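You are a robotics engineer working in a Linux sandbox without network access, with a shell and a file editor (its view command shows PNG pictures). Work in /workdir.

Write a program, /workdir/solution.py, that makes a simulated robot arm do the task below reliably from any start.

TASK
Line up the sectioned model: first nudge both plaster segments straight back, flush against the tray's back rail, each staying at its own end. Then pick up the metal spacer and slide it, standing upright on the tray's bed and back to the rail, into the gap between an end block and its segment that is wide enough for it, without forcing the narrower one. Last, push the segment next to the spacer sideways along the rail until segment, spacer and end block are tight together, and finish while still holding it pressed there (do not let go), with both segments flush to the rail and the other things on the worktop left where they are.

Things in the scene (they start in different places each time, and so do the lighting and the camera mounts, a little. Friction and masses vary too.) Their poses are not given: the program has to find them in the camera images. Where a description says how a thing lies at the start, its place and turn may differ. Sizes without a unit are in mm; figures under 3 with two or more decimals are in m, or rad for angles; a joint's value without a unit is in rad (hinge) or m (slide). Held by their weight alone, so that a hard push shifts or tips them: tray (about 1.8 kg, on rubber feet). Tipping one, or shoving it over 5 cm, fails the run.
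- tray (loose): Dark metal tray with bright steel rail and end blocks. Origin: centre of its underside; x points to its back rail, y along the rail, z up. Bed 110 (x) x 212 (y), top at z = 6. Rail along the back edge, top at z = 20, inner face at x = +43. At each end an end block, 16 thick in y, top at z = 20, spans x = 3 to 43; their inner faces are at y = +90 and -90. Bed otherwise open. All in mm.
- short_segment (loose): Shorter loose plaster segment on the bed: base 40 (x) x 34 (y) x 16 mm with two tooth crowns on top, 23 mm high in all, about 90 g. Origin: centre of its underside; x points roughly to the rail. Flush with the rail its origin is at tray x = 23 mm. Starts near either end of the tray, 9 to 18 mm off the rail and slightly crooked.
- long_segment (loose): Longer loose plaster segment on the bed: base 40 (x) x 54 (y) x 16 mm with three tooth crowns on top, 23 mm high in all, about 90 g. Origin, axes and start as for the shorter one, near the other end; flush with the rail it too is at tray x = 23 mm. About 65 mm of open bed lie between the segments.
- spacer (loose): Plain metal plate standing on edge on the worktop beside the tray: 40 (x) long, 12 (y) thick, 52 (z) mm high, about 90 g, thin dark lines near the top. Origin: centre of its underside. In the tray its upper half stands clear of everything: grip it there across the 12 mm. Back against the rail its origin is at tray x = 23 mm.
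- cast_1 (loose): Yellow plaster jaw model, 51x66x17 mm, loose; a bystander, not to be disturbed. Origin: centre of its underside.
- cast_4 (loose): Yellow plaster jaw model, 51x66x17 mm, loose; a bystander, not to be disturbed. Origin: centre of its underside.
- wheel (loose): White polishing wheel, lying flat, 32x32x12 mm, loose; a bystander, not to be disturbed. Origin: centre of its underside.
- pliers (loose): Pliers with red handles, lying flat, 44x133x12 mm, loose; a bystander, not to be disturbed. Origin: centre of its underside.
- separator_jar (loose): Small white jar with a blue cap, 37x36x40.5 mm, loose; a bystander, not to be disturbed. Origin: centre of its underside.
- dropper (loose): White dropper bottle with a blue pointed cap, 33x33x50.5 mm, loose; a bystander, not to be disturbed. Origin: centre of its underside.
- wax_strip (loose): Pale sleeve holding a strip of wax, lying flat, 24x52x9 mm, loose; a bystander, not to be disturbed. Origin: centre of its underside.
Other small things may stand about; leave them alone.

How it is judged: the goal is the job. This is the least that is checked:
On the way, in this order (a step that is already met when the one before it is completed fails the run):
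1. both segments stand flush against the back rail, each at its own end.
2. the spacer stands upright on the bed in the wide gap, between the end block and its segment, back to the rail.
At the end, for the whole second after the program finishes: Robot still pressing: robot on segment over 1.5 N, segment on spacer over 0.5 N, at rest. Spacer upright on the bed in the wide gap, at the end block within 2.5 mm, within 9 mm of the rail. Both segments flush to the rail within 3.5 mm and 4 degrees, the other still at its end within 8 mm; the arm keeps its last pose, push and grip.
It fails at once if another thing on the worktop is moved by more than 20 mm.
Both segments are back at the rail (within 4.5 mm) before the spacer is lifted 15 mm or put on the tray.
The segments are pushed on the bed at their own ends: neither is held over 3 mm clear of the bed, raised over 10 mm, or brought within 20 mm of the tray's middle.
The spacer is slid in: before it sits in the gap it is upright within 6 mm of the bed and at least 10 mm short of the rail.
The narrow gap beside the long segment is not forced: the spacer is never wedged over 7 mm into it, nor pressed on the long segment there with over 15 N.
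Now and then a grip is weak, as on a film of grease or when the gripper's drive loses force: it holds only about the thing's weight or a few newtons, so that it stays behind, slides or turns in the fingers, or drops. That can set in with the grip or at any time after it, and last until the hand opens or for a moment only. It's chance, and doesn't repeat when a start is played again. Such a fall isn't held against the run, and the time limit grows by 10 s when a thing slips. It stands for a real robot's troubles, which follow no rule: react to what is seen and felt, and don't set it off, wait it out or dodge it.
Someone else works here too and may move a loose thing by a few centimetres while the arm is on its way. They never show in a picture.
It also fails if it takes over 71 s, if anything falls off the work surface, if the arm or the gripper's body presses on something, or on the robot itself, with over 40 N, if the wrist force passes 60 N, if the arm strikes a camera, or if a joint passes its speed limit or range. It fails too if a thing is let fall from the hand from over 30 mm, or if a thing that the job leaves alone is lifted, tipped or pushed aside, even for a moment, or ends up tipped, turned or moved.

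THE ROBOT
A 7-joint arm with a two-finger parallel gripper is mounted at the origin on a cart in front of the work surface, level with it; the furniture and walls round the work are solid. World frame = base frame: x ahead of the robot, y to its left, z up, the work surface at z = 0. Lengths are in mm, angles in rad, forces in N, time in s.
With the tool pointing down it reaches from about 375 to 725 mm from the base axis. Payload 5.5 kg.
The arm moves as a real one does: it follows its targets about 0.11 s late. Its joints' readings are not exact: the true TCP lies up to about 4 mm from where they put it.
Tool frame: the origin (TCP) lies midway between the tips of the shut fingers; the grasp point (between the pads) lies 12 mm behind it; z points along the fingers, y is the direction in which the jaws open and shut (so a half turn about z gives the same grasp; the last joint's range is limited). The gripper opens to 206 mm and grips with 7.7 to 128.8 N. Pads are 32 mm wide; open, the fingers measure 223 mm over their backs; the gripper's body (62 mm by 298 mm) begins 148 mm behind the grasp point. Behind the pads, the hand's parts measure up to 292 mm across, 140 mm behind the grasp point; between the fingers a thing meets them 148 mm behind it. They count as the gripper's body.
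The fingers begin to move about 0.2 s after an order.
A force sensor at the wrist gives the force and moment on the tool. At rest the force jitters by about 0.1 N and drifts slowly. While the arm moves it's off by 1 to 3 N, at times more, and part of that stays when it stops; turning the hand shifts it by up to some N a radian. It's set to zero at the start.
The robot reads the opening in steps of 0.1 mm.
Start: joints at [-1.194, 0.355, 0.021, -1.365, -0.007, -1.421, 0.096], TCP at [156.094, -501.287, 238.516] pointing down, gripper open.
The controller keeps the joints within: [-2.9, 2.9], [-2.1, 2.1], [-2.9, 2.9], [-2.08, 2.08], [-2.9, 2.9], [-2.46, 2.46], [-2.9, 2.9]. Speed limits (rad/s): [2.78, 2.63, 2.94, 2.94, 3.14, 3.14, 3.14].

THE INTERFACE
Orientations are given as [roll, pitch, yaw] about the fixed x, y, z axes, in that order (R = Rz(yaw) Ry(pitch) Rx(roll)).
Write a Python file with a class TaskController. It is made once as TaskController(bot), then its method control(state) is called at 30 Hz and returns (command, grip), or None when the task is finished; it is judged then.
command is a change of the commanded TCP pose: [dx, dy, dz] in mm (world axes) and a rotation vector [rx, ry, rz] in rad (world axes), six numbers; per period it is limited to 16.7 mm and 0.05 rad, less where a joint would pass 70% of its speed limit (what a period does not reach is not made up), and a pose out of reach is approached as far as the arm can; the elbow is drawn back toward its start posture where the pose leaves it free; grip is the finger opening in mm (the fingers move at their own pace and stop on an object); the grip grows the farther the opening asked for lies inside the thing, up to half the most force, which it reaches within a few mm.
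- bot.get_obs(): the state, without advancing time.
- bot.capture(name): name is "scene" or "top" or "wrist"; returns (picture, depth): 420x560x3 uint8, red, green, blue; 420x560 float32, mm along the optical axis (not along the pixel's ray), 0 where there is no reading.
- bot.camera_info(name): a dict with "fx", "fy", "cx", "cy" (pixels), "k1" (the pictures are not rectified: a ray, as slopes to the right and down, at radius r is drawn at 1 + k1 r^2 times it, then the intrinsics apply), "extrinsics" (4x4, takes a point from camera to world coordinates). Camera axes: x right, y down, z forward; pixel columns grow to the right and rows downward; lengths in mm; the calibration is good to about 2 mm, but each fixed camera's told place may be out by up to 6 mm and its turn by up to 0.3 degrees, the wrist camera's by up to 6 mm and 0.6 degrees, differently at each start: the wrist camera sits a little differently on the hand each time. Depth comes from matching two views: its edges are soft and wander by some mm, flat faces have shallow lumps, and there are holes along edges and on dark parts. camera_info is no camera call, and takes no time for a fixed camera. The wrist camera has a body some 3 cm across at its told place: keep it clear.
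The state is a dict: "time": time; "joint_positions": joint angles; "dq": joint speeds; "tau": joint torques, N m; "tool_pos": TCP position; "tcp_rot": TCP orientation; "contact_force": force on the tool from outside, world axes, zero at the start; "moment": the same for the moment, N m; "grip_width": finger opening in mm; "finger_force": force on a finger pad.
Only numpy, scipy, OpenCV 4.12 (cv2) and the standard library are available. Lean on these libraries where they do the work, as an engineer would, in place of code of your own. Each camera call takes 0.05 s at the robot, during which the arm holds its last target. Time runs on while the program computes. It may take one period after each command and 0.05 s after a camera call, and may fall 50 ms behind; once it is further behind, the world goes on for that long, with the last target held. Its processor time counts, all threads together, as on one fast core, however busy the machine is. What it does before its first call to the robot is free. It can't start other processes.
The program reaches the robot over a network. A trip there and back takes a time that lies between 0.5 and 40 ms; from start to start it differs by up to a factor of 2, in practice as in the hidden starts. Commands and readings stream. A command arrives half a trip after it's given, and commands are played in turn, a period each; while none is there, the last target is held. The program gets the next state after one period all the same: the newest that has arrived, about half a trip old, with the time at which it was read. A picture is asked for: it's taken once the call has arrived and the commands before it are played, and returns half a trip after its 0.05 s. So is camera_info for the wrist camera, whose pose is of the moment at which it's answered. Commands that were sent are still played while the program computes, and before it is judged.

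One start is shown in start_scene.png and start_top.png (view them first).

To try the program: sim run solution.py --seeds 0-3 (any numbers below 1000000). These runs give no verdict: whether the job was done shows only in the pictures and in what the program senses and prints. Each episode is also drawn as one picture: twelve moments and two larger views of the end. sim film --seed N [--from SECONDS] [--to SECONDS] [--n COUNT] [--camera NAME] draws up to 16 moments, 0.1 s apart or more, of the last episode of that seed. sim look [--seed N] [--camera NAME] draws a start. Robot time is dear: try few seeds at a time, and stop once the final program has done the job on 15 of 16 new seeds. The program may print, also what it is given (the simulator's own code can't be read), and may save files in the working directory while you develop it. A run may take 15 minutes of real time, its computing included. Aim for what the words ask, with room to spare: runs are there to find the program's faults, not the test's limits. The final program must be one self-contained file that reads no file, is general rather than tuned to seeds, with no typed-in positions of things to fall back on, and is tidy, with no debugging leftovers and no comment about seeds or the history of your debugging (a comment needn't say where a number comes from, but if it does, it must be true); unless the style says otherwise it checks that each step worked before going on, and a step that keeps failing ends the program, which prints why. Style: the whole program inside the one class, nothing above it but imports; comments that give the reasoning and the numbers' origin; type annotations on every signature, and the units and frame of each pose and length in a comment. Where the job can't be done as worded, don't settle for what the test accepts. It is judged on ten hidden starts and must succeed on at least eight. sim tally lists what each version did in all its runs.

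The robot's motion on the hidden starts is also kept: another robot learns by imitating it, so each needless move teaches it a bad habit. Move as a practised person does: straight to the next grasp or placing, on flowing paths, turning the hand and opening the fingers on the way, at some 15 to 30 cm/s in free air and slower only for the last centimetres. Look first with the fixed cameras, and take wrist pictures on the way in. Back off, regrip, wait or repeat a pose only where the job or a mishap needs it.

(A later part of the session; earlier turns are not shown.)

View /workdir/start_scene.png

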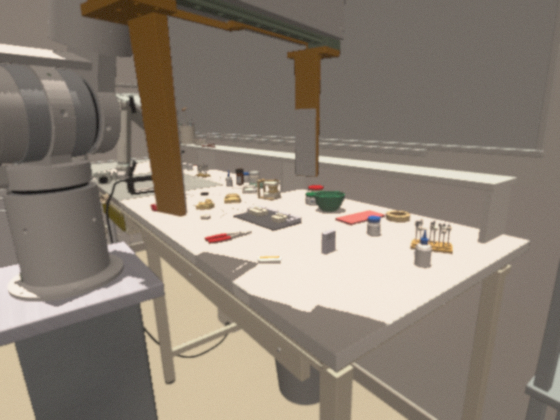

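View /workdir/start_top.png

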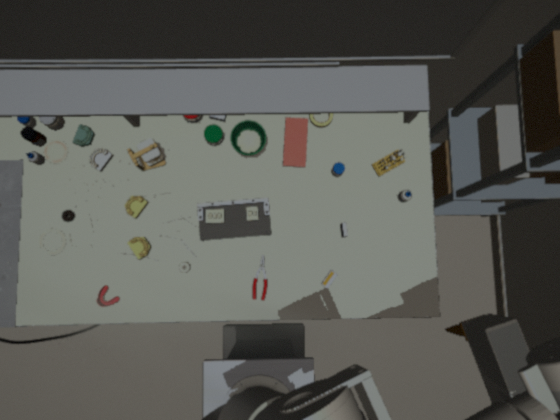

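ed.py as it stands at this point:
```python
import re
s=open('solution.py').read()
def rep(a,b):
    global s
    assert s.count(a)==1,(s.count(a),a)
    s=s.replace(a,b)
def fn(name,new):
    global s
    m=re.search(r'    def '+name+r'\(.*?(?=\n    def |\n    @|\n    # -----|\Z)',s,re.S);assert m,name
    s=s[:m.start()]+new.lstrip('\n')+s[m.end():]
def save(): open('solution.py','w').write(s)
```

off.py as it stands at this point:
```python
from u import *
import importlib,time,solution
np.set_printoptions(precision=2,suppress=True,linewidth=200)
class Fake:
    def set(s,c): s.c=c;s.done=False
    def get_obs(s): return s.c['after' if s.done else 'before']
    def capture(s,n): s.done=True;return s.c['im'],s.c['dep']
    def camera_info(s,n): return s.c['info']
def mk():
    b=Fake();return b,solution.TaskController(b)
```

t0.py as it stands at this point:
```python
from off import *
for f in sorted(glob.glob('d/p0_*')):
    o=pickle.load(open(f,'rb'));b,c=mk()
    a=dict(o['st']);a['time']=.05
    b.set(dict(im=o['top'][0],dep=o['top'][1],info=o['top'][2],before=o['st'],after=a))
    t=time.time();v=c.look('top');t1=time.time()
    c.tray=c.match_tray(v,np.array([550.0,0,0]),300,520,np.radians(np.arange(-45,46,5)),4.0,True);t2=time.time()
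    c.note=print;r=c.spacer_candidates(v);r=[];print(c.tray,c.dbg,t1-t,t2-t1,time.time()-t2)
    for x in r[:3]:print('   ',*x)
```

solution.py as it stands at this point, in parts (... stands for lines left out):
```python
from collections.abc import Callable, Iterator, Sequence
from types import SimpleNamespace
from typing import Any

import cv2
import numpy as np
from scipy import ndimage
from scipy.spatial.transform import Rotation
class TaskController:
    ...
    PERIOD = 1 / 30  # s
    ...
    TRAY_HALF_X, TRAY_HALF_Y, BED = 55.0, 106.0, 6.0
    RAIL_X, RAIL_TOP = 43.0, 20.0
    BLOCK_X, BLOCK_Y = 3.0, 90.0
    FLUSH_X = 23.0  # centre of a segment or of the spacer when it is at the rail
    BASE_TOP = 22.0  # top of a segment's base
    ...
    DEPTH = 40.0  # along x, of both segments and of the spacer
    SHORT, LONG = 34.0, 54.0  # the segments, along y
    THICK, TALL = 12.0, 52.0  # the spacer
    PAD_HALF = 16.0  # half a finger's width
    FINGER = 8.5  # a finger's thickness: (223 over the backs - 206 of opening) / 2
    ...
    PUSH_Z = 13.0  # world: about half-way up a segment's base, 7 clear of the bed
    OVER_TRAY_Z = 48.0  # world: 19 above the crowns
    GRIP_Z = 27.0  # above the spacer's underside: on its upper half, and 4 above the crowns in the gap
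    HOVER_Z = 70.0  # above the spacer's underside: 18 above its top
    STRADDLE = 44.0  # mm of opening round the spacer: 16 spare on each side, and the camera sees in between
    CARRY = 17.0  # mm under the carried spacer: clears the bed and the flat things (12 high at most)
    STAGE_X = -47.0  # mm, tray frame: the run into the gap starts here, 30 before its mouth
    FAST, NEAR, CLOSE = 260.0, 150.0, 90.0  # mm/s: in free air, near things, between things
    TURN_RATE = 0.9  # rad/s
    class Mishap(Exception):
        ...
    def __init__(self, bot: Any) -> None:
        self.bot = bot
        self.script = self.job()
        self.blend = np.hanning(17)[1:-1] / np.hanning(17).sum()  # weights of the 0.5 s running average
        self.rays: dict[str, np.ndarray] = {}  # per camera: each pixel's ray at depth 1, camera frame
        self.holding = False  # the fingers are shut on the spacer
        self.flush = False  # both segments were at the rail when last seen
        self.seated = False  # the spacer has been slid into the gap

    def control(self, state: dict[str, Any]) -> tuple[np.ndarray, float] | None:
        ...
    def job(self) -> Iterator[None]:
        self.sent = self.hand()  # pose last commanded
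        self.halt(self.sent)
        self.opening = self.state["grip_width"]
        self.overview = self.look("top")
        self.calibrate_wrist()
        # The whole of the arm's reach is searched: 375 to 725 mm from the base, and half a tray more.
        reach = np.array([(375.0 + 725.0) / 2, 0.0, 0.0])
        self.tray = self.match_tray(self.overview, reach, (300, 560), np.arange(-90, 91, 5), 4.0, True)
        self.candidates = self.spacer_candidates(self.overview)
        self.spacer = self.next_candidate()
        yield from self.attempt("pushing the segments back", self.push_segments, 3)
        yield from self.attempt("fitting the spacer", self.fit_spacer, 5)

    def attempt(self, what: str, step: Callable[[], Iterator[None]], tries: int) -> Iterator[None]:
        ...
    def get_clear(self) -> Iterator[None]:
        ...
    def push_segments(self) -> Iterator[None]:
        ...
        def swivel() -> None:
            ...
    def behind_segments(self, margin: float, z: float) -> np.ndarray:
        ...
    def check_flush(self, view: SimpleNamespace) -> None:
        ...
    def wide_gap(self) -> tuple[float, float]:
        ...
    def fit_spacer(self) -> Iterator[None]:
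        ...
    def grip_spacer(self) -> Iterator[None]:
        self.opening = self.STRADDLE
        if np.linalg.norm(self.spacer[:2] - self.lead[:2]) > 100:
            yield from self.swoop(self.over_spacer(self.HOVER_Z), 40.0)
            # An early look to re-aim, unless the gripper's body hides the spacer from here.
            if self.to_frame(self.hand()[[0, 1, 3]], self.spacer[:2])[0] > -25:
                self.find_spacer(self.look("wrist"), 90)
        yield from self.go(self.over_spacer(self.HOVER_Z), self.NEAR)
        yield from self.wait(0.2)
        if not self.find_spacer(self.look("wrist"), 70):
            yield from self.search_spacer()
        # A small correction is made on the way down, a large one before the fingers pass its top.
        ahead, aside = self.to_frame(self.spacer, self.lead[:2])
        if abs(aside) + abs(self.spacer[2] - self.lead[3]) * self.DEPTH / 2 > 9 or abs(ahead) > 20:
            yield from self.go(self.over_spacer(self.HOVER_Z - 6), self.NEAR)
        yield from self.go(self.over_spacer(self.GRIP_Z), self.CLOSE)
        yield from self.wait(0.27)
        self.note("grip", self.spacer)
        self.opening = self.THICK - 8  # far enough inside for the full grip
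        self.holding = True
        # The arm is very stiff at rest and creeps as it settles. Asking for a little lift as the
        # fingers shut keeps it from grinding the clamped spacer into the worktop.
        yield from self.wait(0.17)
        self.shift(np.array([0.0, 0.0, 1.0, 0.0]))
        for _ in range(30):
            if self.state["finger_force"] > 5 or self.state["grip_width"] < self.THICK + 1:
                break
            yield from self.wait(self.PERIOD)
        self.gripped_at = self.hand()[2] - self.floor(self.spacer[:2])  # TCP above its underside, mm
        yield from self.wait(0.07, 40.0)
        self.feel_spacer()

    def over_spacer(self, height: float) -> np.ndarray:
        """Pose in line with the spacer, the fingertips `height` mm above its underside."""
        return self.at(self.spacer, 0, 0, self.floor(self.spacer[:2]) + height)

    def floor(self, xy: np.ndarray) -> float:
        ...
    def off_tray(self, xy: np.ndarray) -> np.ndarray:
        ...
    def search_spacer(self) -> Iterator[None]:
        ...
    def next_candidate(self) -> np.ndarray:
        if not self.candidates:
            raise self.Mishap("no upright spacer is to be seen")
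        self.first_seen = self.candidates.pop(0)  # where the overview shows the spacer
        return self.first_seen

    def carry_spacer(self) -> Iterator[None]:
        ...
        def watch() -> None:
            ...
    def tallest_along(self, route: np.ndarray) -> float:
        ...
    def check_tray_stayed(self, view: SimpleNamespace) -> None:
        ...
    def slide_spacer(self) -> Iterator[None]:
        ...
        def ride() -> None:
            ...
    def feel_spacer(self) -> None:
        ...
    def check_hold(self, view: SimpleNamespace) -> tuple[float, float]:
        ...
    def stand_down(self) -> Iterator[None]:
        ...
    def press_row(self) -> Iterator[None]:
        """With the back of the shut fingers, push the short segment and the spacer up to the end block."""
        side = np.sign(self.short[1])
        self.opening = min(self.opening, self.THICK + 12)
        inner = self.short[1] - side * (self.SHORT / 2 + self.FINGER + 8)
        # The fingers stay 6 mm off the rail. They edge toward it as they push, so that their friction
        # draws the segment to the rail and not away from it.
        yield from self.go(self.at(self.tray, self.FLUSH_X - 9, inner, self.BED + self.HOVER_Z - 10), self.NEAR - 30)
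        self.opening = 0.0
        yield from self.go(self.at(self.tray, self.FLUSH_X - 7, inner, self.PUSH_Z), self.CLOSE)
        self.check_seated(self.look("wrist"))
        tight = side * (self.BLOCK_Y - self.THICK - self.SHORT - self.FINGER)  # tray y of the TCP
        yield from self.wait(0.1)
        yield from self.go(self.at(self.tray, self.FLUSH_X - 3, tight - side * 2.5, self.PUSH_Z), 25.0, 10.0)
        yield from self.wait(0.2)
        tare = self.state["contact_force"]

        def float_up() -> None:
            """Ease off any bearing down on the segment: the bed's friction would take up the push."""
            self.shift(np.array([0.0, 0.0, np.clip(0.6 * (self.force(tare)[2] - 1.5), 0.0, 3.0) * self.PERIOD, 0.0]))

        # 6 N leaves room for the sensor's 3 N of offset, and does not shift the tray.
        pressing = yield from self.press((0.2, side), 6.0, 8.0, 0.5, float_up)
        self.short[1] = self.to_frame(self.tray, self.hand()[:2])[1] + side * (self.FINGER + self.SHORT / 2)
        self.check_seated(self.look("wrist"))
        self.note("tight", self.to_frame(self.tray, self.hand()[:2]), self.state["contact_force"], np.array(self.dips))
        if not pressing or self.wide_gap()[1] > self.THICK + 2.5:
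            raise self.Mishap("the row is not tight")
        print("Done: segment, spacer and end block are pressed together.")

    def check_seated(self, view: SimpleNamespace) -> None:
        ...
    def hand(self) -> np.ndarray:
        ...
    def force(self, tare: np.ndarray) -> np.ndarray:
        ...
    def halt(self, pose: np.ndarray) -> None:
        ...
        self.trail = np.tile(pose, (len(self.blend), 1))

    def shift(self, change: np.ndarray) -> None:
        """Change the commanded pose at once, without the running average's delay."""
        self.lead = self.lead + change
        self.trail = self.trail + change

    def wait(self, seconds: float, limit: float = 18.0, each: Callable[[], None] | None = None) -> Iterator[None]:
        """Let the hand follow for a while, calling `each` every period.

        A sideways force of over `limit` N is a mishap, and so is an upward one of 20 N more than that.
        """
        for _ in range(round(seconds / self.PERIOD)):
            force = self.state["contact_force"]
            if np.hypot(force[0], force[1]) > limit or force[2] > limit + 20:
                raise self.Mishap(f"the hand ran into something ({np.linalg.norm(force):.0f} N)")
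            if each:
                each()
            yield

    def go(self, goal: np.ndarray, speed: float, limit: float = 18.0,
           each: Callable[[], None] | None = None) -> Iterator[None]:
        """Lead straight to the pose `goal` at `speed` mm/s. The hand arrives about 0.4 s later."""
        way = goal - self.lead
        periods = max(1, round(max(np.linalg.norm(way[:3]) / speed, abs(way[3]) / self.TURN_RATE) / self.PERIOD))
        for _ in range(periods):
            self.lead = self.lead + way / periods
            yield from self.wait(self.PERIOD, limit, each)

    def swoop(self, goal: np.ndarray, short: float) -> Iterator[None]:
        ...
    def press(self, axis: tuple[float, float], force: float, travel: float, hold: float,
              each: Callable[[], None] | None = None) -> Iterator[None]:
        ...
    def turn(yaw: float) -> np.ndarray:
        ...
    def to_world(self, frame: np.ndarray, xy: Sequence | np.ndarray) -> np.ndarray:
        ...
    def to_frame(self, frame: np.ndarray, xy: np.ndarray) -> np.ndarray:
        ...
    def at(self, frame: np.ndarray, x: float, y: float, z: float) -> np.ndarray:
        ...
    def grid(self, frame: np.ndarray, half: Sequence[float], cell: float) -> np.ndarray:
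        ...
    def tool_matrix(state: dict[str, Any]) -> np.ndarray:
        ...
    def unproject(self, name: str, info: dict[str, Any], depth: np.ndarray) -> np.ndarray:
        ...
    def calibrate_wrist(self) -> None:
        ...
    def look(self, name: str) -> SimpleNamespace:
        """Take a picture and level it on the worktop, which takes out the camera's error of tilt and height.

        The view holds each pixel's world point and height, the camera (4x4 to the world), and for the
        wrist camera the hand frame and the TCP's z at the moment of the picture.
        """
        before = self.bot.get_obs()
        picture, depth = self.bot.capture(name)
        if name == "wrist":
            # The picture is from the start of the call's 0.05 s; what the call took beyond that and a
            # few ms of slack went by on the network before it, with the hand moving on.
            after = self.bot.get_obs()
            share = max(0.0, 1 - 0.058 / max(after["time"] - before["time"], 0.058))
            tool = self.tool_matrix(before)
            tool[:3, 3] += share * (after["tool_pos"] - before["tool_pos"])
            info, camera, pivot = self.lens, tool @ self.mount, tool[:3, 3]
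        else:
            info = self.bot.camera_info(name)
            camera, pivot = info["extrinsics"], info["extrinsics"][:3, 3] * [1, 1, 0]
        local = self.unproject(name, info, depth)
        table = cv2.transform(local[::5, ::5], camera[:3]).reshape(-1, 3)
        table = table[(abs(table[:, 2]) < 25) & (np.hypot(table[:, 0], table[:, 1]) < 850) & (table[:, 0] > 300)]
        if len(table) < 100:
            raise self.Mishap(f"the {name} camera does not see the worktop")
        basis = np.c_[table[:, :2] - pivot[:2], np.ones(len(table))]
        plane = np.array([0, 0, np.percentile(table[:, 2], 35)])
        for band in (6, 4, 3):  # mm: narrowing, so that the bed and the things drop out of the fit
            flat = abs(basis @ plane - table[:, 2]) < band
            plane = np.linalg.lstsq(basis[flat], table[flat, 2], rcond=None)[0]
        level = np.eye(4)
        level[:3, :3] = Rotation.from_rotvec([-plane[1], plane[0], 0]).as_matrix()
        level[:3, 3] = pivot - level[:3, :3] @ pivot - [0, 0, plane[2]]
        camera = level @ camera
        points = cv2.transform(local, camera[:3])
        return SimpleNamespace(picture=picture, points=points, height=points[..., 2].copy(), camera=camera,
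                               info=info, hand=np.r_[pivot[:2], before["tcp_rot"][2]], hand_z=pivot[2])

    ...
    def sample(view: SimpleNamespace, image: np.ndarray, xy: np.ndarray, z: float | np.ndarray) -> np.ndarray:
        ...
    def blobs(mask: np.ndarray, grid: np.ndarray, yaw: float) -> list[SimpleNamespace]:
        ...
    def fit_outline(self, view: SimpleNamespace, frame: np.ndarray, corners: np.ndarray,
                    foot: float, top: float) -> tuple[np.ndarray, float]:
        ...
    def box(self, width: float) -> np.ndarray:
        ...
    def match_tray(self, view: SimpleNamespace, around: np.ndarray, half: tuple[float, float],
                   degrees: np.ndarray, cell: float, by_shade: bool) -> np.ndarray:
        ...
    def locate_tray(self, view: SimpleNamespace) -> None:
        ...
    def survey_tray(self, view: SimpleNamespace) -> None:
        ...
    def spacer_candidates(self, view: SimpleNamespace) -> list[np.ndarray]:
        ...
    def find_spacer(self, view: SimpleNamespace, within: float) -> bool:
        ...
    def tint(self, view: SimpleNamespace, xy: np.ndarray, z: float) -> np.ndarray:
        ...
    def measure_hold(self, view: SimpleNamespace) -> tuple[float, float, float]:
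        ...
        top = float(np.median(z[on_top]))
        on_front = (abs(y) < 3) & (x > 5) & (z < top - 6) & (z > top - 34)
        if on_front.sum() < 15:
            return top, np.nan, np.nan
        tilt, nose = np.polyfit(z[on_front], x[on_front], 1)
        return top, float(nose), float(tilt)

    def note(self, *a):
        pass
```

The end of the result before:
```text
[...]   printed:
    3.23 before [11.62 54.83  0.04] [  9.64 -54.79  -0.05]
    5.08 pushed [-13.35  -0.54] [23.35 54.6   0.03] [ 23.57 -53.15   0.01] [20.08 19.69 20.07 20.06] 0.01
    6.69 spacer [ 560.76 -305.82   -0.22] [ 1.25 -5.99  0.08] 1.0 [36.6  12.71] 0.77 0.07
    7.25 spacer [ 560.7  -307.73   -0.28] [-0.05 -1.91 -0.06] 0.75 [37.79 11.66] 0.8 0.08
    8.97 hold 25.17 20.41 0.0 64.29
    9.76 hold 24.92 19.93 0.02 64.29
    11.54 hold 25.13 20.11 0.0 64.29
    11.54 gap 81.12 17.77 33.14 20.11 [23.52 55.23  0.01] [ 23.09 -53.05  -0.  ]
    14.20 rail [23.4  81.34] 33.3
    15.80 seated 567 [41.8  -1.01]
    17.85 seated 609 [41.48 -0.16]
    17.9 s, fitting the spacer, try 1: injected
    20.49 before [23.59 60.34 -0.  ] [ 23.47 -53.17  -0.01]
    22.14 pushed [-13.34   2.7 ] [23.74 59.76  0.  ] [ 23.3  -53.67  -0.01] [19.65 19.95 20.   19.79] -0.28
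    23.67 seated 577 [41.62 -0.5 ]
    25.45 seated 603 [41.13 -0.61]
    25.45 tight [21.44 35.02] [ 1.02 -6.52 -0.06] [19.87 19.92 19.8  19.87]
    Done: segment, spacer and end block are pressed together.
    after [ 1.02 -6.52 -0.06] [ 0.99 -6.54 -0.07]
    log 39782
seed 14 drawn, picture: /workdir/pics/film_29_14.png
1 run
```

```bash
cd /workdir; cp solution.py solution_notes.py; cat > e5.py <<'E'
import ed,re
from ed import *
ed.s=ed.s.replace('''
    def note(self, *a):
        pass
''','')
ed.s=re.sub(r'(?m)^ *self\.(note\(|dips = ).*\n','',ed.s)
rep('import Callable, Iterator, Sequence','import Callable, Generator, Iterator, Sequence')
rep('''              each: Callable[[], None] | None = None) -> Iterator[None]:
        """Creep''','''              each: Callable[[], None]) -> Generator[None, None, bool]:
        """Creep''')
rep('''        self.holding = False  # the fingers are shut on the spacer
''','''        self.state: dict[str, Any]  # the newest readings
        self.lead: np.ndarray  # pose of the leading point
        self.trail: np.ndarray  # its latest poses, oldest first
        self.sent: np.ndarray  # pose last commanded
        self.opening: float  # mm, as commanded
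        self.lens: dict[str, Any]  # the wrist camera's intrinsics
        self.mount: np.ndarray  # 4x4 from the wrist camera to the tool frame, mm
        self.overview: SimpleNamespace  # the top camera's view at the start
        self.tray: np.ndarray  # frame in the world
        self.short: np.ndarray  # the segments' frames, in the tray's frame
        self.long: np.ndarray
        self.spacer: np.ndarray  # frame in the world, where it last stood
        self.first_seen: np.ndarray  # its frame in the overview
        self.candidates: list[np.ndarray]  # frames of what else in the overview might be the spacer
        self.gripped_at: float  # mm from its underside up to the TCP when the fingers shut
        self.holding = False  # the fingers are shut on the spacer
''')
rep("self.sent = self.hand()  # pose last commanded","self.sent = self.hand()")
rep("self.floor(self.spacer[:2])  # TCP above its underside, mm","self.floor(self.spacer[:2])")
rep("self.candidates.pop(0)  # where the overview shows the spacer","self.candidates.pop(0)")
rep('''        # A small correction is made''','''        self.candidates.clear()
        # A small correction is made''')
rep('''(table[:, 0] > 300)]
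''','''(table[:, 0] > 300)]
''')
rep('''        table = table[(abs''','''        # The worktop: near z = 0, ahead of the cart and not far beyond the arm's reach.
        table = table[(abs''')
rep('''        # The fingers stay 6 mm off the rail. They''','''        # The fingers stay 5 mm or more off the rail. They''')
rep('''        # The whole of the arm's reach is searched: 375 to 725 mm from the base, and half a tray more.
''','''        # The search is centred on the arm's reach, 375 to 725 mm ahead, and spans it with half a tray to spare.
''')
save()
E
python3 e5.py; cat solution.py; awk 'length>120' solution.py
cat > t0.py <<'E'
from off import *
import solution_notes
for f in sorted(glob.glob('d/r_*')):
    log,calls,notes=pickle.load(open(f,'rb'));b=Fake();c=solution_notes.TaskController(b)
    b.set(calls[0]);v=c.look('top');c.tray=c.match_tray(v,np.array([550.,0,0]),(300,560),np.arange(-90,91,5),4.,True)
    c.note=lambda *a:print(c.tray,sorted([round(float(x[0]),1) for x in a[2]]));c.spacer_candidates(v)
E
python3 t0.py
```

```text
from collections.abc import Callable, Generator, Iterator, Sequence
from types import SimpleNamespace
from typing import Any

import cv2
import numpy as np
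from scipy import ndimage
from scipy.spatial.transform import Rotation


class TaskController:
    """Pushes both segments to the rail, slides the spacer into the wide gap and presses the row tight.

    Units: mm, rad, N, s. The world frame is the robot's base frame, with the worktop at z = 0.
    A "frame" is (x, y, yaw) of a thing standing on the worktop, in the world unless said otherwise.
    A "pose" is (x, y, z, yaw) of the TCP in the world, with the fingers pointing down.
    The "hand frame" is the frame under the TCP: x toward the wrist camera, y along the jaws' travel.

    The steps are generators that yield once per control period. They move a leading point along
    straight legs; the commanded pose is a running average of it, which rounds the corners and
    ramps the speed, so that legs flow into each other and can be re-aimed under way.
    """

    PERIOD = 1 / 30  # s

    # From the task's description, mm in the tray's frame.
    TRAY_HALF_X, TRAY_HALF_Y, BED = 55.0, 106.0, 6.0
    RAIL_X, RAIL_TOP = 43.0, 20.0
    BLOCK_X, BLOCK_Y = 3.0, 90.0
    FLUSH_X = 23.0  # centre of a segment or of the spacer when it is at the rail
    BASE_TOP = 22.0  # top of a segment's base
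    # From the task's description, sizes in mm.
    DEPTH = 40.0  # along x, of both segments and of the spacer
    SHORT, LONG = 34.0, 54.0  # the segments, along y
    THICK, TALL = 12.0, 52.0  # the spacer
    PAD_HALF = 16.0  # half a finger's width
    FINGER = 8.5  # a finger's thickness: (223 over the backs - 206 of opening) / 2

    # Heights of the fingertips, mm.
    PUSH_Z = 13.0  # world: about half-way up a segment's base, 7 clear of the bed
    OVER_TRAY_Z = 48.0  # world: 19 above the crowns
    GRIP_Z = 27.0  # above the spacer's underside: on its upper half, and 4 above the crowns in the gap
    HOVER_Z = 70.0  # above the spacer's underside: 18 above its top

    STRADDLE = 44.0  # mm of opening round the spacer: 16 spare on each side, and the camera sees in between
    CARRY = 17.0  # mm under the carried spacer: clears the bed and the flat things (12 high at most)
    STAGE_X = -47.0  # mm, tray frame: the run into the gap starts here, 30 before its mouth

    FAST, NEAR, CLOSE = 260.0, 150.0, 90.0  # mm/s: in free air, near things, between things
    TURN_RATE = 0.9  # rad/s

    class Mishap(Exception):
        """A step did not work; the text says why."""

    def __init__(self, bot: Any) -> None:
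        self.bot = bot
        self.script = self.job()
        self.blend = np.hanning(17)[1:-1] / np.hanning(17).sum()  # weights of the 0.5 s running average
        self.rays: dict[str, np.ndarray] = {}  # per camera: each pixel's ray at depth 1, camera frame
        self.state: dict[str, Any]  # the newest readings
        self.lead: np.ndarray  # pose of the leading point
        self.trail: np.ndarray  # its latest poses, oldest first
        self.sent: np.ndarray  # pose last commanded
        self.opening: float  # mm, as commanded
        self.lens: dict[str, Any]  # the wrist camera's intrinsics
        self.mount: np.ndarray  # 4x4 from the wrist camera to the tool frame, mm
        self.overview: SimpleNamespace  # the top camera's view at the start
        self.tray: np.ndarray  # frame in the world
        self.short: np.ndarray  # the segments' frames, in the tray's frame
        self.long: np.ndarray
        self.spacer: np.ndarray  # frame in the world, where it last stood
        self.first_seen: np.ndarray  # its frame in the overview
        self.candidates: list[np.ndarray]  # frames of what else in the overview might be the spacer
        self.gripped_at: float  # mm from its underside up to the TCP when the fingers shut
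        self.holding = False  # the fingers are shut on the spacer
        self.flush = False  # both segments were at the rail when last seen
        self.seated = False  # the spacer has been slid into the gap

    def control(self, state: dict[str, Any]) -> tuple[np.ndarray, float] | None:
        self.state = state
        try:
            next(self.script)
        except StopIteration:
            return None
        except self.Mishap as why:
            print(f"Stopped: {why}")
            return None
        self.trail = np.vstack([self.trail[1:], self.lead])
        # Kept under the limits per period (16.7 mm, 0.05 rad), since what is cut off would be lost.
        step = self.blend @ self.trail - self.sent
        step /= max(1.0, np.linalg.norm(step[:3]) / 14.0, abs(step[3]) / 0.045)
        self.sent = self.sent + step
        return np.r_[step[:3], 0.0, 0.0, step[3]], self.opening

    # ------------------------------------------------------------------ the job

    def job(self) -> Iterator[None]:
        self.sent = self.hand()
        self.halt(self.sent)
        self.opening = self.state["grip_width"]
        self.overview = self.look("top")
        self.calibrate_wrist()
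        # The search is centred on the arm's reach, 375 to 725 mm ahead, and spans it with half a tray to spare.
        reach = np.array([(375.0 + 725.0) / 2, 0.0, 0.0])
        self.tray = self.match_tray(self.overview, reach, (300, 560), np.arange(-90, 91, 5), 4.0, True)
        self.candidates = self.spacer_candidates(self.overview)
        self.spacer = self.next_candidate()
        yield from self.attempt("pushing the segments back", self.push_segments, 3)
        yield from self.attempt("fitting the spacer", self.fit_spacer, 5)

    def attempt(self, what: str, step: Callable[[], Iterator[None]], tries: int) -> Iterator[None]:
        for count in range(1, tries + 1):
            try:
                yield from step()
                return
            except self.Mishap as why:
                print(f"{self.state['time']:.1f} s, {what}, try {count}: {why}")
            yield from self.get_clear()
        raise self.Mishap(f"{what} failed {tries} times")

    def get_clear(self) -> Iterator[None]:
        """After a mishap: stop, stand the spacer down if it is held, and rise above everything."""
        self.halt(self.hand())
        force = self.state["contact_force"]
        if np.linalg.norm(force) > 4:  # give way first: rising under load would drag things up
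            self.shift(np.r_[4 * force / np.linalg.norm(force), 0.0])
        yield from self.wait(0.35, np.inf)
        if self.holding:
            yield from self.stand_down()
        yield from self.go(np.r_[self.lead[:2], max(self.lead[2], self.BED + self.HOVER_Z), self.lead[3]],
                           self.CLOSE, 35.0)
        yield from self.wait(0.2)

    def push_segments(self) -> Iterator[None]:
        """One finger behind the middle of each segment: equally deep, they reach the rail together."""
        self.opening = 65 + (self.SHORT + self.LONG) / 2 - self.FINGER  # some 65 mm lie between them
        yield from self.swoop(self.at(self.tray, -58, 0, self.OVER_TRAY_Z), 0.0)
        self.survey_tray(self.look("wrist"))
        yield from self.go(self.behind_segments(14, self.OVER_TRAY_Z - 8), self.NEAR)
        aim = self.behind_segments(8, self.PUSH_Z)
        yield from self.go(aim, self.CLOSE)
        # The hand trails the lead and is still above the segments: a last look, slow and close.
        self.survey_tray(self.look("wrist"))
        if np.linalg.norm(self.behind_segments(8, self.PUSH_Z) - aim) > 6:
            raise self.Mishap("the tray has been moved")
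        middle = (self.short[1] + self.long[1]) / 2
        self.opening = abs(self.short[1] - self.long[1]) - self.FINGER
        flush = self.FLUSH_X - self.DEPTH / 2 - self.PAD_HALF  # tray x of the TCP at the push's end
        yield from self.go(self.behind_segments(3, self.PUSH_Z), 25.0)
        yield from self.go(self.at(self.tray, flush - 2.5, middle, self.PUSH_Z), 28.0)
        yield from self.wait(0.2)
        tare = self.state["moment"][2]

        def swivel() -> None:
            """Turn with the moment, so that the finger that is behind gets to press too."""
            self.shift(np.array([0.0, 0.0, 0.0, 0.1 * (self.state["moment"][2] - tare) * self.PERIOD]))

        # 6 N is well over the segments' friction and under a third of the loaded tray's weight.
        yield from self.press((1, 0), 6.0, 8.0, 0.2, swivel)
        view = self.look("wrist")
        self.survey_tray(view)
        self.check_flush(view)
        # Off the segments before rising, or the fingers' friction would lift them.
        yield from self.go(self.at(self.tray, flush - 8, middle, self.PUSH_Z), 50.0)
        yield from self.go(self.at(self.tray, flush - 10, middle, self.HOVER_Z - 8), self.NEAR)

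    def behind_segments(self, margin: float, z: float) -> np.ndarray:
        """Pose at height z with a finger before each segment, `margin` mm short of the nearer one."""
        x = min(self.short[0], self.long[0]) - self.DEPTH / 2 - self.PAD_HALF - margin
        return self.at(self.tray, x, (self.short[1] + self.long[1]) / 2, z)

    def check_flush(self, view: SimpleNamespace) -> None:
        """Make sure that no slit shows between the rail and either end of either segment."""
        self.flush = False
        for name, segment, width in (("short", self.short, self.SHORT), ("long", self.long, self.LONG)):
            for end in (-1, 1):
                spot = self.to_world(self.tray, [self.RAIL_X - 3, segment[1] + end * (width / 2 - 9)])
                grid = self.grid(np.r_[spot, self.tray[2]], (6, 3), 0.5)
                dip = np.median(self.sample(view, view.height, grid, self.RAIL_TOP).min(0))
                # Through the blur a slit of 3 mm dips to 10 mm in height; without one it reads 19 to 20.
                if not dip > 13.5:
                    raise self.Mishap(f"the {name} segment is not flush with the rail")
        self.flush = True

    def wide_gap(self) -> tuple[float, float]:
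        """Middle (tray y) and width, in mm, of the gap between the short segment and its end block."""
        edge = abs(self.short[1]) + self.SHORT / 2
        return np.sign(self.short[1]) * (edge + self.BLOCK_Y) / 2, self.BLOCK_Y - edge

    def fit_spacer(self) -> Iterator[None]:
        if not self.flush:  # a segment has come off the rail since
            yield from self.go(self.at(self.tray, -58, 0, self.lead[2]), self.NEAR)
            yield from self.push_segments()
        if not self.seated:
            yield from self.grip_spacer()
            yield from self.carry_spacer()
            yield from self.slide_spacer()
        yield from self.press_row()

    def grip_spacer(self) -> Iterator[None]:
        self.opening = self.STRADDLE
        if np.linalg.norm(self.spacer[:2] - self.lead[:2]) > 100:
            yield from self.swoop(self.over_spacer(self.HOVER_Z), 40.0)
            # An early look to re-aim, unless the gripper's body hides the spacer from here.
            if self.to_frame(self.hand()[[0, 1, 3]], self.spacer[:2])[0] > -25:
                self.find_spacer(self.look("wrist"), 90)
        yield from self.go(self.over_spacer(self.HOVER_Z), self.NEAR)
        yield from self.wait(0.2)
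        if not self.find_spacer(self.look("wrist"), 70):
            yield from self.search_spacer()
        self.candidates.clear()
        # A small correction is made on the way down, a large one before the fingers pass its top.
        ahead, aside = self.to_frame(self.spacer, self.lead[:2])
        if abs(aside) + abs(self.spacer[2] - self.lead[3]) * self.DEPTH / 2 > 9 or abs(ahead) > 20:
            yield from self.go(self.over_spacer(self.HOVER_Z - 6), self.NEAR)
        yield from self.go(self.over_spacer(self.GRIP_Z), self.CLOSE)
        yield from self.wait(0.27)
        self.opening = self.THICK - 8  # far enough inside for the full grip
        self.holding = True
        # The arm is very stiff at rest and creeps as it settles. Asking for a little lift as the
        # fingers shut keeps it from grinding the clamped spacer into the worktop.
        yield from self.wait(0.17)
        self.shift(np.array([0.0, 0.0, 1.0, 0.0]))
        for _ in range(30):
            if self.state["finger_force"] > 5 or self.state["grip_width"] < self.THICK + 1:
                break
            yield from self.wait(self.PERIOD)
        self.gripped_at = self.hand()[2] - self.floor(self.spacer[:2])
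        yield from self.wait(0.07, 40.0)
        self.feel_spacer()

    def over_spacer(self, height: float) -> np.ndarray:
        """Pose in line with the spacer, the fingertips `height` mm above its underside."""
        return self.at(self.spacer, 0, 0, self.floor(self.spacer[:2]) + height)

    def floor(self, xy: np.ndarray) -> float:
        """Height in mm of what a thing would stand on at world `xy`: the bed or the worktop."""
        return self.BED if self.off_tray(xy) == 0 else 0.0

    def off_tray(self, xy: np.ndarray) -> np.ndarray:
        """Distance in mm of world points `xy` from the tray's footprint."""
        beyond = abs(self.to_frame(self.tray, xy)) - [self.TRAY_HALF_X, self.TRAY_HALF_Y]
        return np.linalg.norm(np.maximum(beyond, 0), axis=-1)

    def search_spacer(self) -> Iterator[None]:
        """The spacer is not under the hand: look from higher and farther back, clear of the fingers."""
        yield from self.go(self.at(self.spacer, -70, 0, 120), self.NEAR)
        yield from self.wait(0.35)
        if not self.find_spacer(self.look("wrist"), 160):
            self.spacer = self.next_candidate()
            raise self.Mishap("no upright spacer stands where it was expected")
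        yield from self.go(self.over_spacer(self.HOVER_Z), self.NEAR)

    def next_candidate(self) -> np.ndarray:
        if not self.candidates:
            raise self.Mishap("no upright spacer is to be seen")
        self.first_seen = self.candidates.pop(0)
        return self.first_seen

    def carry_spacer(self) -> Iterator[None]:
        """Bring the gripped spacer to the open bed before the wide gap, just above it."""
        gap_y, _ = self.wide_gap()
        x, y = self.to_frame(self.tray, self.spacer[:2])
        if self.floor(self.spacer[:2]) and abs(y - gap_y) < 10 and x + self.DEPTH / 2 > self.BLOCK_X + 3:
            return  # gripped anew, already in the gap's mouth
        # From beside the tray, the way leads squarely over the bed's edge, in front of the near end block.
        corner = (self.STAGE_X + 10, np.sign(y) * (self.TRAY_HALF_Y + 30))
        way = [corner] if abs(y) > self.TRAY_HALF_Y else []
        route = self.to_world(self.tray, [(x, y), *way, (self.STAGE_X, gap_y)])
        tallest = self.tallest_along(route)  # up to 14 mm it is a flat thing, or the depth's lumps
        z = self.GRIP_Z + (tallest + 14 if tallest > 14 else self.CARRY)
        yield from self.go(self.at(self.spacer, 0, 0, z), self.CLOSE, 40.0)
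        yield from self.wait(0.07, 40.0)

        # A slip cannot be felt at the wrist: the spacer's 0.9 N drown in the sensor's error. So the hold
< truncated lines 276-564 >
...fix[:2, 3] = [self.PAD_HALF, 0] - fix[:2, :2] @ np.mean(corners, 0)
        self.mount = fix @ told

    def look(self, name: str) -> SimpleNamespace:
        """Take a picture and level it on the worktop, which takes out the camera's error of tilt and height.

        The view holds each pixel's world point and height, the camera (4x4 to the world), and for the
        wrist camera the hand frame and the TCP's z at the moment of the picture.
        """
        before = self.bot.get_obs()
        picture, depth = self.bot.capture(name)
        if name == "wrist":
            # The picture is from the start of the call's 0.05 s; what the call took beyond that and a
            # few ms of slack went by on the network before it, with the hand moving on.
            after = self.bot.get_obs()
            share = max(0.0, 1 - 0.058 / max(after["time"] - before["time"], 0.058))
            tool = self.tool_matrix(before)
            tool[:3, 3] += share * (after["tool_pos"] - before["tool_pos"])
            info, camera, pivot = self.lens, tool @ self.mount, tool[:3, 3]
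        else:
            info = self.bot.camera_info(name)
            camera, pivot = info["extrinsics"], info["extrinsics"][:3, 3] * [1, 1, 0]
        local = self.unproject(name, info, depth)
        table = cv2.transform(local[::5, ::5], camera[:3]).reshape(-1, 3)
        # The worktop: near z = 0, ahead of the cart and not far beyond the arm's reach.
        table = table[(abs(table[:, 2]) < 25) & (np.hypot(table[:, 0], table[:, 1]) < 850) & (table[:, 0] > 300)]
        if len(table) < 100:
            raise self.Mishap(f"the {name} camera does not see the worktop")
        basis = np.c_[table[:, :2] - pivot[:2], np.ones(len(table))]
        plane = np.array([0, 0, np.percentile(table[:, 2], 35)])
        for band in (6, 4, 3):  # mm: narrowing, so that the bed and the things drop out of the fit
            flat = abs(basis @ plane - table[:, 2]) < band
            plane = np.linalg.lstsq(basis[flat], table[flat, 2], rcond=None)[0]
        level = np.eye(4)
        level[:3, :3] = Rotation.from_rotvec([-plane[1], plane[0], 0]).as_matrix()
        level[:3, 3] = pivot - level[:3, :3] @ pivot - [0, 0, plane[2]]
        camera = level @ camera
        points = cv2.transform(local, camera[:3])
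        return SimpleNamespace(picture=picture, points=points, height=points[..., 2].copy(), camera=camera,
                               info=info, hand=np.r_[pivot[:2], before["tcp_rot"][2]], hand_z=pivot[2])

    @staticmethod
    def sample(view: SimpleNamespace, image: np.ndarray, xy: np.ndarray, z: float | np.ndarray) -> np.ndarray:
        """Values of `image` where the world points (xy, z) are drawn in `view`; NaN outside it."""
        world = np.dstack([xy, np.broadcast_to(z, xy.shape[:2])]).astype(np.float32)
        local = cv2.transform(world, np.linalg.inv(view.camera)[:3])
        right, down = local[..., 0] / local[..., 2], local[..., 1] / local[..., 2]
        bulge = 1 + view.info["k1"] * (right ** 2 + down ** 2)
        u = view.info["fx"] * right * bulge + view.info["cx"]
        v = view.info["fy"] * down * bulge + view.info["cy"]
        return cv2.remap(image.astype(np.float32, copy=False), u.astype(np.float32), v.astype(np.float32),
                         cv2.INTER_LINEAR, borderValue=np.nan)

    @staticmethod
    def blobs(mask: np.ndarray, grid: np.ndarray, yaw: float) -> list[SimpleNamespace]:
        """The patches of a raster: frame (x along the length, nearest to `yaw`), size in mm, and mask."""
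        labels, _ = ndimage.label(mask)
        found = []
        for label, box in enumerate(ndimage.find_objects(labels), 1):
            spots = grid[box][labels[box] == label]
            if len(spots) >= 12:
                spread, axes = np.linalg.eigh(np.cov(spots.T))
                heading = yaw + (np.arctan2(axes[1, 1], axes[0, 1]) - yaw + np.pi / 2) % np.pi - np.pi / 2
                size = np.sqrt(12 * abs(spread[::-1]))  # a filled rectangle's variance is side^2 / 12
                found.append(SimpleNamespace(frame=np.r_[spots.mean(0), heading], size=size, mask=labels == label))
        return found

    def fit_outline(self, view: SimpleNamespace, frame: np.ndarray, corners: np.ndarray,
                    foot: float, top: float) -> tuple[np.ndarray, float]:
        """Refine the frame of an upright prism from the steps in height along its outline.

        `corners` run anticlockwise, mm in the prism's frame; `foot` and `top` are world heights.
        Averaging along the outline beats the wander of the depth's edges. Returns the frame and the
        share of the outline that was seen in its place.
        """
        spots, normals = [], []
        for a, b in zip(corners, np.roll(corners, -1, 0)):
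            length = np.linalg.norm(b - a)
            along = (b - a) / length
            run = np.linspace(3, length - 3, int(length / 2))  # the corners are blurred
            spots.append(a + np.outer(run, along))
            normals.append(np.tile([along[1], -along[0]], (len(run), 1)))
        spots, normals = np.vstack(spots), np.vstack(normals)
        lever = spots[:, 0] * normals[:, 1] - spots[:, 1] * normals[:, 0]
        across = np.arange(-4, 4.1, 0.5)  # mm: no farther, or it would span the narrow gap
        middle = (foot + top) / 2
        for _ in range(3):
            spot, normal = self.to_world(frame, spots), normals @ self.turn(frame[2]).T
            # Half the height is read half-way up a side that faces the camera, else at the top's edge.
            facing = ((view.camera[:2, 3] - spot) * normal).sum(1) > 0
            profile = self.sample(view, view.height, spot[:, None] + across[:, None] * normal[:, None],
                                  np.where(facing, middle, top)[:, None]) - middle
            falls = (profile[:, :-1] > 0) & (profile[:, 1:] <= 0)
            good = (falls.sum(1) == 1) & (profile.max(1) < top - middle + 6)  # one step, nothing taller
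            if good.sum() < 12:
                return frame, 0.0
            index = falls[good].argmax(1)
            high, low = profile[good, index], profile[good, index + 1]
            miss = across[index] + 0.5 * high / (high - low)
            # Unknowns: x, y, yaw and an even swelling by blur; damped, for when whole sides are hidden.
            rows = np.c_[normal[good], lever[good], np.ones(good.sum())]
            change = np.linalg.solve(rows.T @ rows + np.diag([0.01, 0.01, 4.0, 4.0]), rows.T @ miss)
            frame = frame + change[:3]
        return frame, float(np.sum(abs(miss - rows @ change) < 2) / len(spots))

    def box(self, width: float) -> np.ndarray:
        """Corners of a segment or of the spacer, `width` mm along y, in its own frame."""
        return np.array([[1, -1], [1, 1], [-1, 1], [-1, -1]]) * [self.DEPTH / 2, width / 2]

    def match_tray(self, view: SimpleNamespace, around: np.ndarray, half: tuple[float, float],
                   degrees: np.ndarray, cell: float, by_shade: bool) -> np.ndarray:
        """The tray's frame to about `cell` mm, sought `half` mm and `degrees` round the frame `around`.

        The heights are matched with the tray's relief. From afar they are lumpy, so the dark bed is
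        matched too; from near by it is not, because the hand's shadow is as dark.
        """
        grid = self.grid(around, half, cell)
        height = np.nan_to_num(self.sample(view, view.height, grid, self.RAIL_TOP))
        layers = [np.where(height > 35, self.BED, np.clip(height, 0, self.RAIL_TOP))]  # the hand is blanked
        if by_shade:
            layers.append(np.log1p(np.nan_to_num(self.sample(view, view.picture.max(2), grid, self.BED))))
        cells = np.ceil(np.array([88, 124]) / cell).astype(int)  # the tray and a rim of worktop
        best_score, best = -1.0, around
        for yaw in np.radians(degrees):
            x, y = self.grid(np.array([0, 0, -yaw]), cells * cell, cell).transpose(2, 0, 1)
            bed = (abs(x) < self.TRAY_HALF_X) & (abs(y) < self.TRAY_HALF_Y)
            segments = (abs(x - 10) < 20) & (abs(abs(y) - 55) < 20)  # roughly, whichever is where
            raised = bed & ((x > self.RAIL_X) | (x > self.BLOCK_X) & (abs(y) > self.BLOCK_Y) | segments)
            models = (np.where(raised, self.RAIL_TOP, self.BED * bed), ~bed | raised)
            score = np.mean([cv2.matchTemplate(layer.astype(np.float32), model.astype(np.float32),
                                               cv2.TM_CCOEFF_NORMED) for layer, model in zip(layers, models)], 0)
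            if score.max() > best_score:
                row, column = np.unravel_index(score.argmax(), score.shape) + cells
                best_score, best = score.max(), np.r_[grid[row, column], around[2] + yaw]
        if best_score < 0.45:
            raise self.Mishap("the tray is not to be seen")
        return best

    def locate_tray(self, view: SimpleNamespace) -> None:
        """Measure the frame `tray` by its rail and end blocks in a wrist view."""
        x0, x1, x2, y0, y1 = self.BLOCK_X, self.RAIL_X, self.TRAY_HALF_X, self.BLOCK_Y, self.TRAY_HALF_Y
        rail = np.array([[x2, -y1], [x2, y1], [x0, y1], [x0, y0], [x1, y0], [x1, -y0], [x0, -y0], [x0, -y1]])
        rough = self.match_tray(view, self.tray, (159, 195), np.arange(-15, 16, 3), 3.0, False)
        self.tray, seen = self.fit_outline(view, rough, rail, self.BED / 2, self.RAIL_TOP)
        if seen < 0.5:
            raise self.Mishap("the tray's rail and end blocks are not to be seen")

    def survey_tray(self, view: SimpleNamespace) -> None:
        """Measure the frame `tray`, and the segments' frames `short` and `long` within it, in a wrist view."""
        self.locate_tray(view)
        grid = self.grid(self.tray, (self.RAIL_X - 2, self.BLOCK_Y - 2), 1.0)
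        height = self.sample(view, view.height, grid, self.BASE_TOP)
        # Between half a base's height and just over the crowns; thin rims of taller things are opened away.
        plaster = ndimage.binary_opening((height > 16) & (height < 33), np.ones((9, 9)))
        found = sorted(self.blobs(plaster, grid, 0.0), key=lambda blob: blob.mask.sum())[-2:]
        if len(found) < 2:
            raise self.Mishap("the two segments are not to be seen on the tray")
        frames = []
        for blob, width in zip(found, (self.SHORT, self.LONG)):
            rough = np.r_[blob.frame[:2], self.tray[2]]
            frame, seen = self.fit_outline(view, rough, self.box(width), self.BED, self.BASE_TOP)
            if seen < 0.2:
                raise self.Mishap("a segment is not to be made out")
            frames.append(np.r_[self.to_frame(self.tray, frame[:2]), frame[2] - self.tray[2]])
        self.short, self.long = frames

    def spacer_candidates(self, view: SimpleNamespace) -> list[np.ndarray]:
        """Frames of the tall, thin, colourless things in reach round the tray, the likeliest first."""
        grid = self.grid(self.tray, (300, 540), 3.0)
        height = np.nan_to_num(self.sample(view, view.height, grid, 40.0))
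        tint = self.tint(view, grid, 40.0)
        ranked = []
        for blob in self.blobs(height > 22, grid, self.tray[2]):
            # From so far the blur makes the spacer look some 38 x 15 mm and 46 mm high.
            misfit = (abs(blob.size[0] - 38) / 8 + abs(blob.size[1] - 15) / 4
                      + abs(np.percentile(height[blob.mask], 90) - 46) / 8 + tint[blob.mask].mean() / 0.12)
            if misfit < 6 and 330 < np.hypot(*blob.frame[:2]) < 770 and self.off_tray(blob.frame[:2]) > 0:
                ranked.append((misfit, blob.frame))
        return [frame for _, frame in sorted(ranked, key=lambda item: item[0])]

    def find_spacer(self, view: SimpleNamespace, within: float) -> bool:
        """Update the frame `spacer` if a wrist view shows it upright within `within` mm of there."""
        level = self.TALL + self.BED / 2  # its top, on the worktop or on the bed
        grid = self.grid(self.spacer, (within, within), 1.0)
        height = self.sample(view, view.height, grid, level)
        for blob in self.blobs(ndimage.binary_opening(abs(height - level) < 10, np.ones((4, 4))), grid, self.tray[2]):
            floor = self.floor(blob.frame[:2])
            # Its size alone would also fit a stretch of a bowl's rim, but that is not flat and grey.
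            flat = np.mean(abs(height[blob.mask] - floor - self.TALL) < 2.5) > 0.55
            if (flat and abs(blob.size[0] - self.DEPTH) < 7 and abs(blob.size[1] - self.THICK - 1) < 5
                    and self.tint(view, grid, level)[blob.mask].mean() < 0.25):
                frame, seen = self.fit_outline(view, blob.frame, self.box(self.THICK), floor, floor + self.TALL)
                if seen > 0.4:
                    self.spacer = frame
                    return True
        return False

    def tint(self, view: SimpleNamespace, xy: np.ndarray, z: float) -> np.ndarray:
        """Saturation (0 to 1) at the world points (xy, z), with the light's colour taken from the worktop."""
        white = np.median(view.picture[::8, ::8][abs(view.height[::8, ::8]) < 3], 0)
        colour = self.sample(view, view.picture, xy, z) / white
        return 1 - colour.min(2) / np.maximum(colour.max(2), 0.01)

    def measure_hold(self, view: SimpleNamespace) -> tuple[float, float, float]:
        """How the spacer sits in the fingers, from its top between them and its front before them.

        Returns the top's height above the TCP and the front's hand-frame x in mm, and the front's
        tilt in rad; NaN for what is not there.
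        """
        points = view.points[np.hypot(*(view.points[..., :2] - view.hand[:2]).transpose(2, 0, 1)) < 45]
        (x, y), z = self.to_frame(view.hand, points[:, :2]).T, points[:, 2] - view.hand_z
        # The camera sits toward +y, so the finger on that side hides half of the top.
        on_top = (abs(y + 1.5) < 2) & (abs(x - 8) < 6) & (z > -3) & (z < 45)
        if on_top.sum() < 10:
            return np.nan, np.nan, np.nan
        top = float(np.median(z[on_top]))
        on_front = (abs(y) < 3) & (x > 5) & (z < top - 6) & (z > top - 34)
        if on_front.sum() < 15:
            return top, np.nan, np.nan
        tilt, nose = np.polyfit(z[on_front], x[on_front], 1)
        return top, float(nose), float(tilt)
            yield from self.go(self.at(self.tray, self.STAGE_X, gap_y, self.GRIP_Z + self.CARRY), self.CLOSE, 10.0, watch)
[610.    16.     0.09] [1.3, 4.1]
[586.   156.     0.09] [1.4]
[550.   -24.     0.17] [1.8, 5.5]
[622.    40.    -0.09] [1.3, 5.8]
[522.    24.    -0.26] [1.9, 5.4]
[518.   132.    -0.17] [1.7]
[618.    44.    -0.09] [1.7]
[586.   -16.    -0.17] [2.1]
[578.   -52.    -0.17] [2.1]
[610.   112.     0.26] [0.8, 2.8]
[562.    12.    -0.26] [1.1, 5.7]
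[590.   112.    -0.09] [2.1]
[598.   116.    -0.09] [1.7]
[566.     8.     0.09] [2.1]
[622.    -4.    -0.26] [1.7, 5.7]
```

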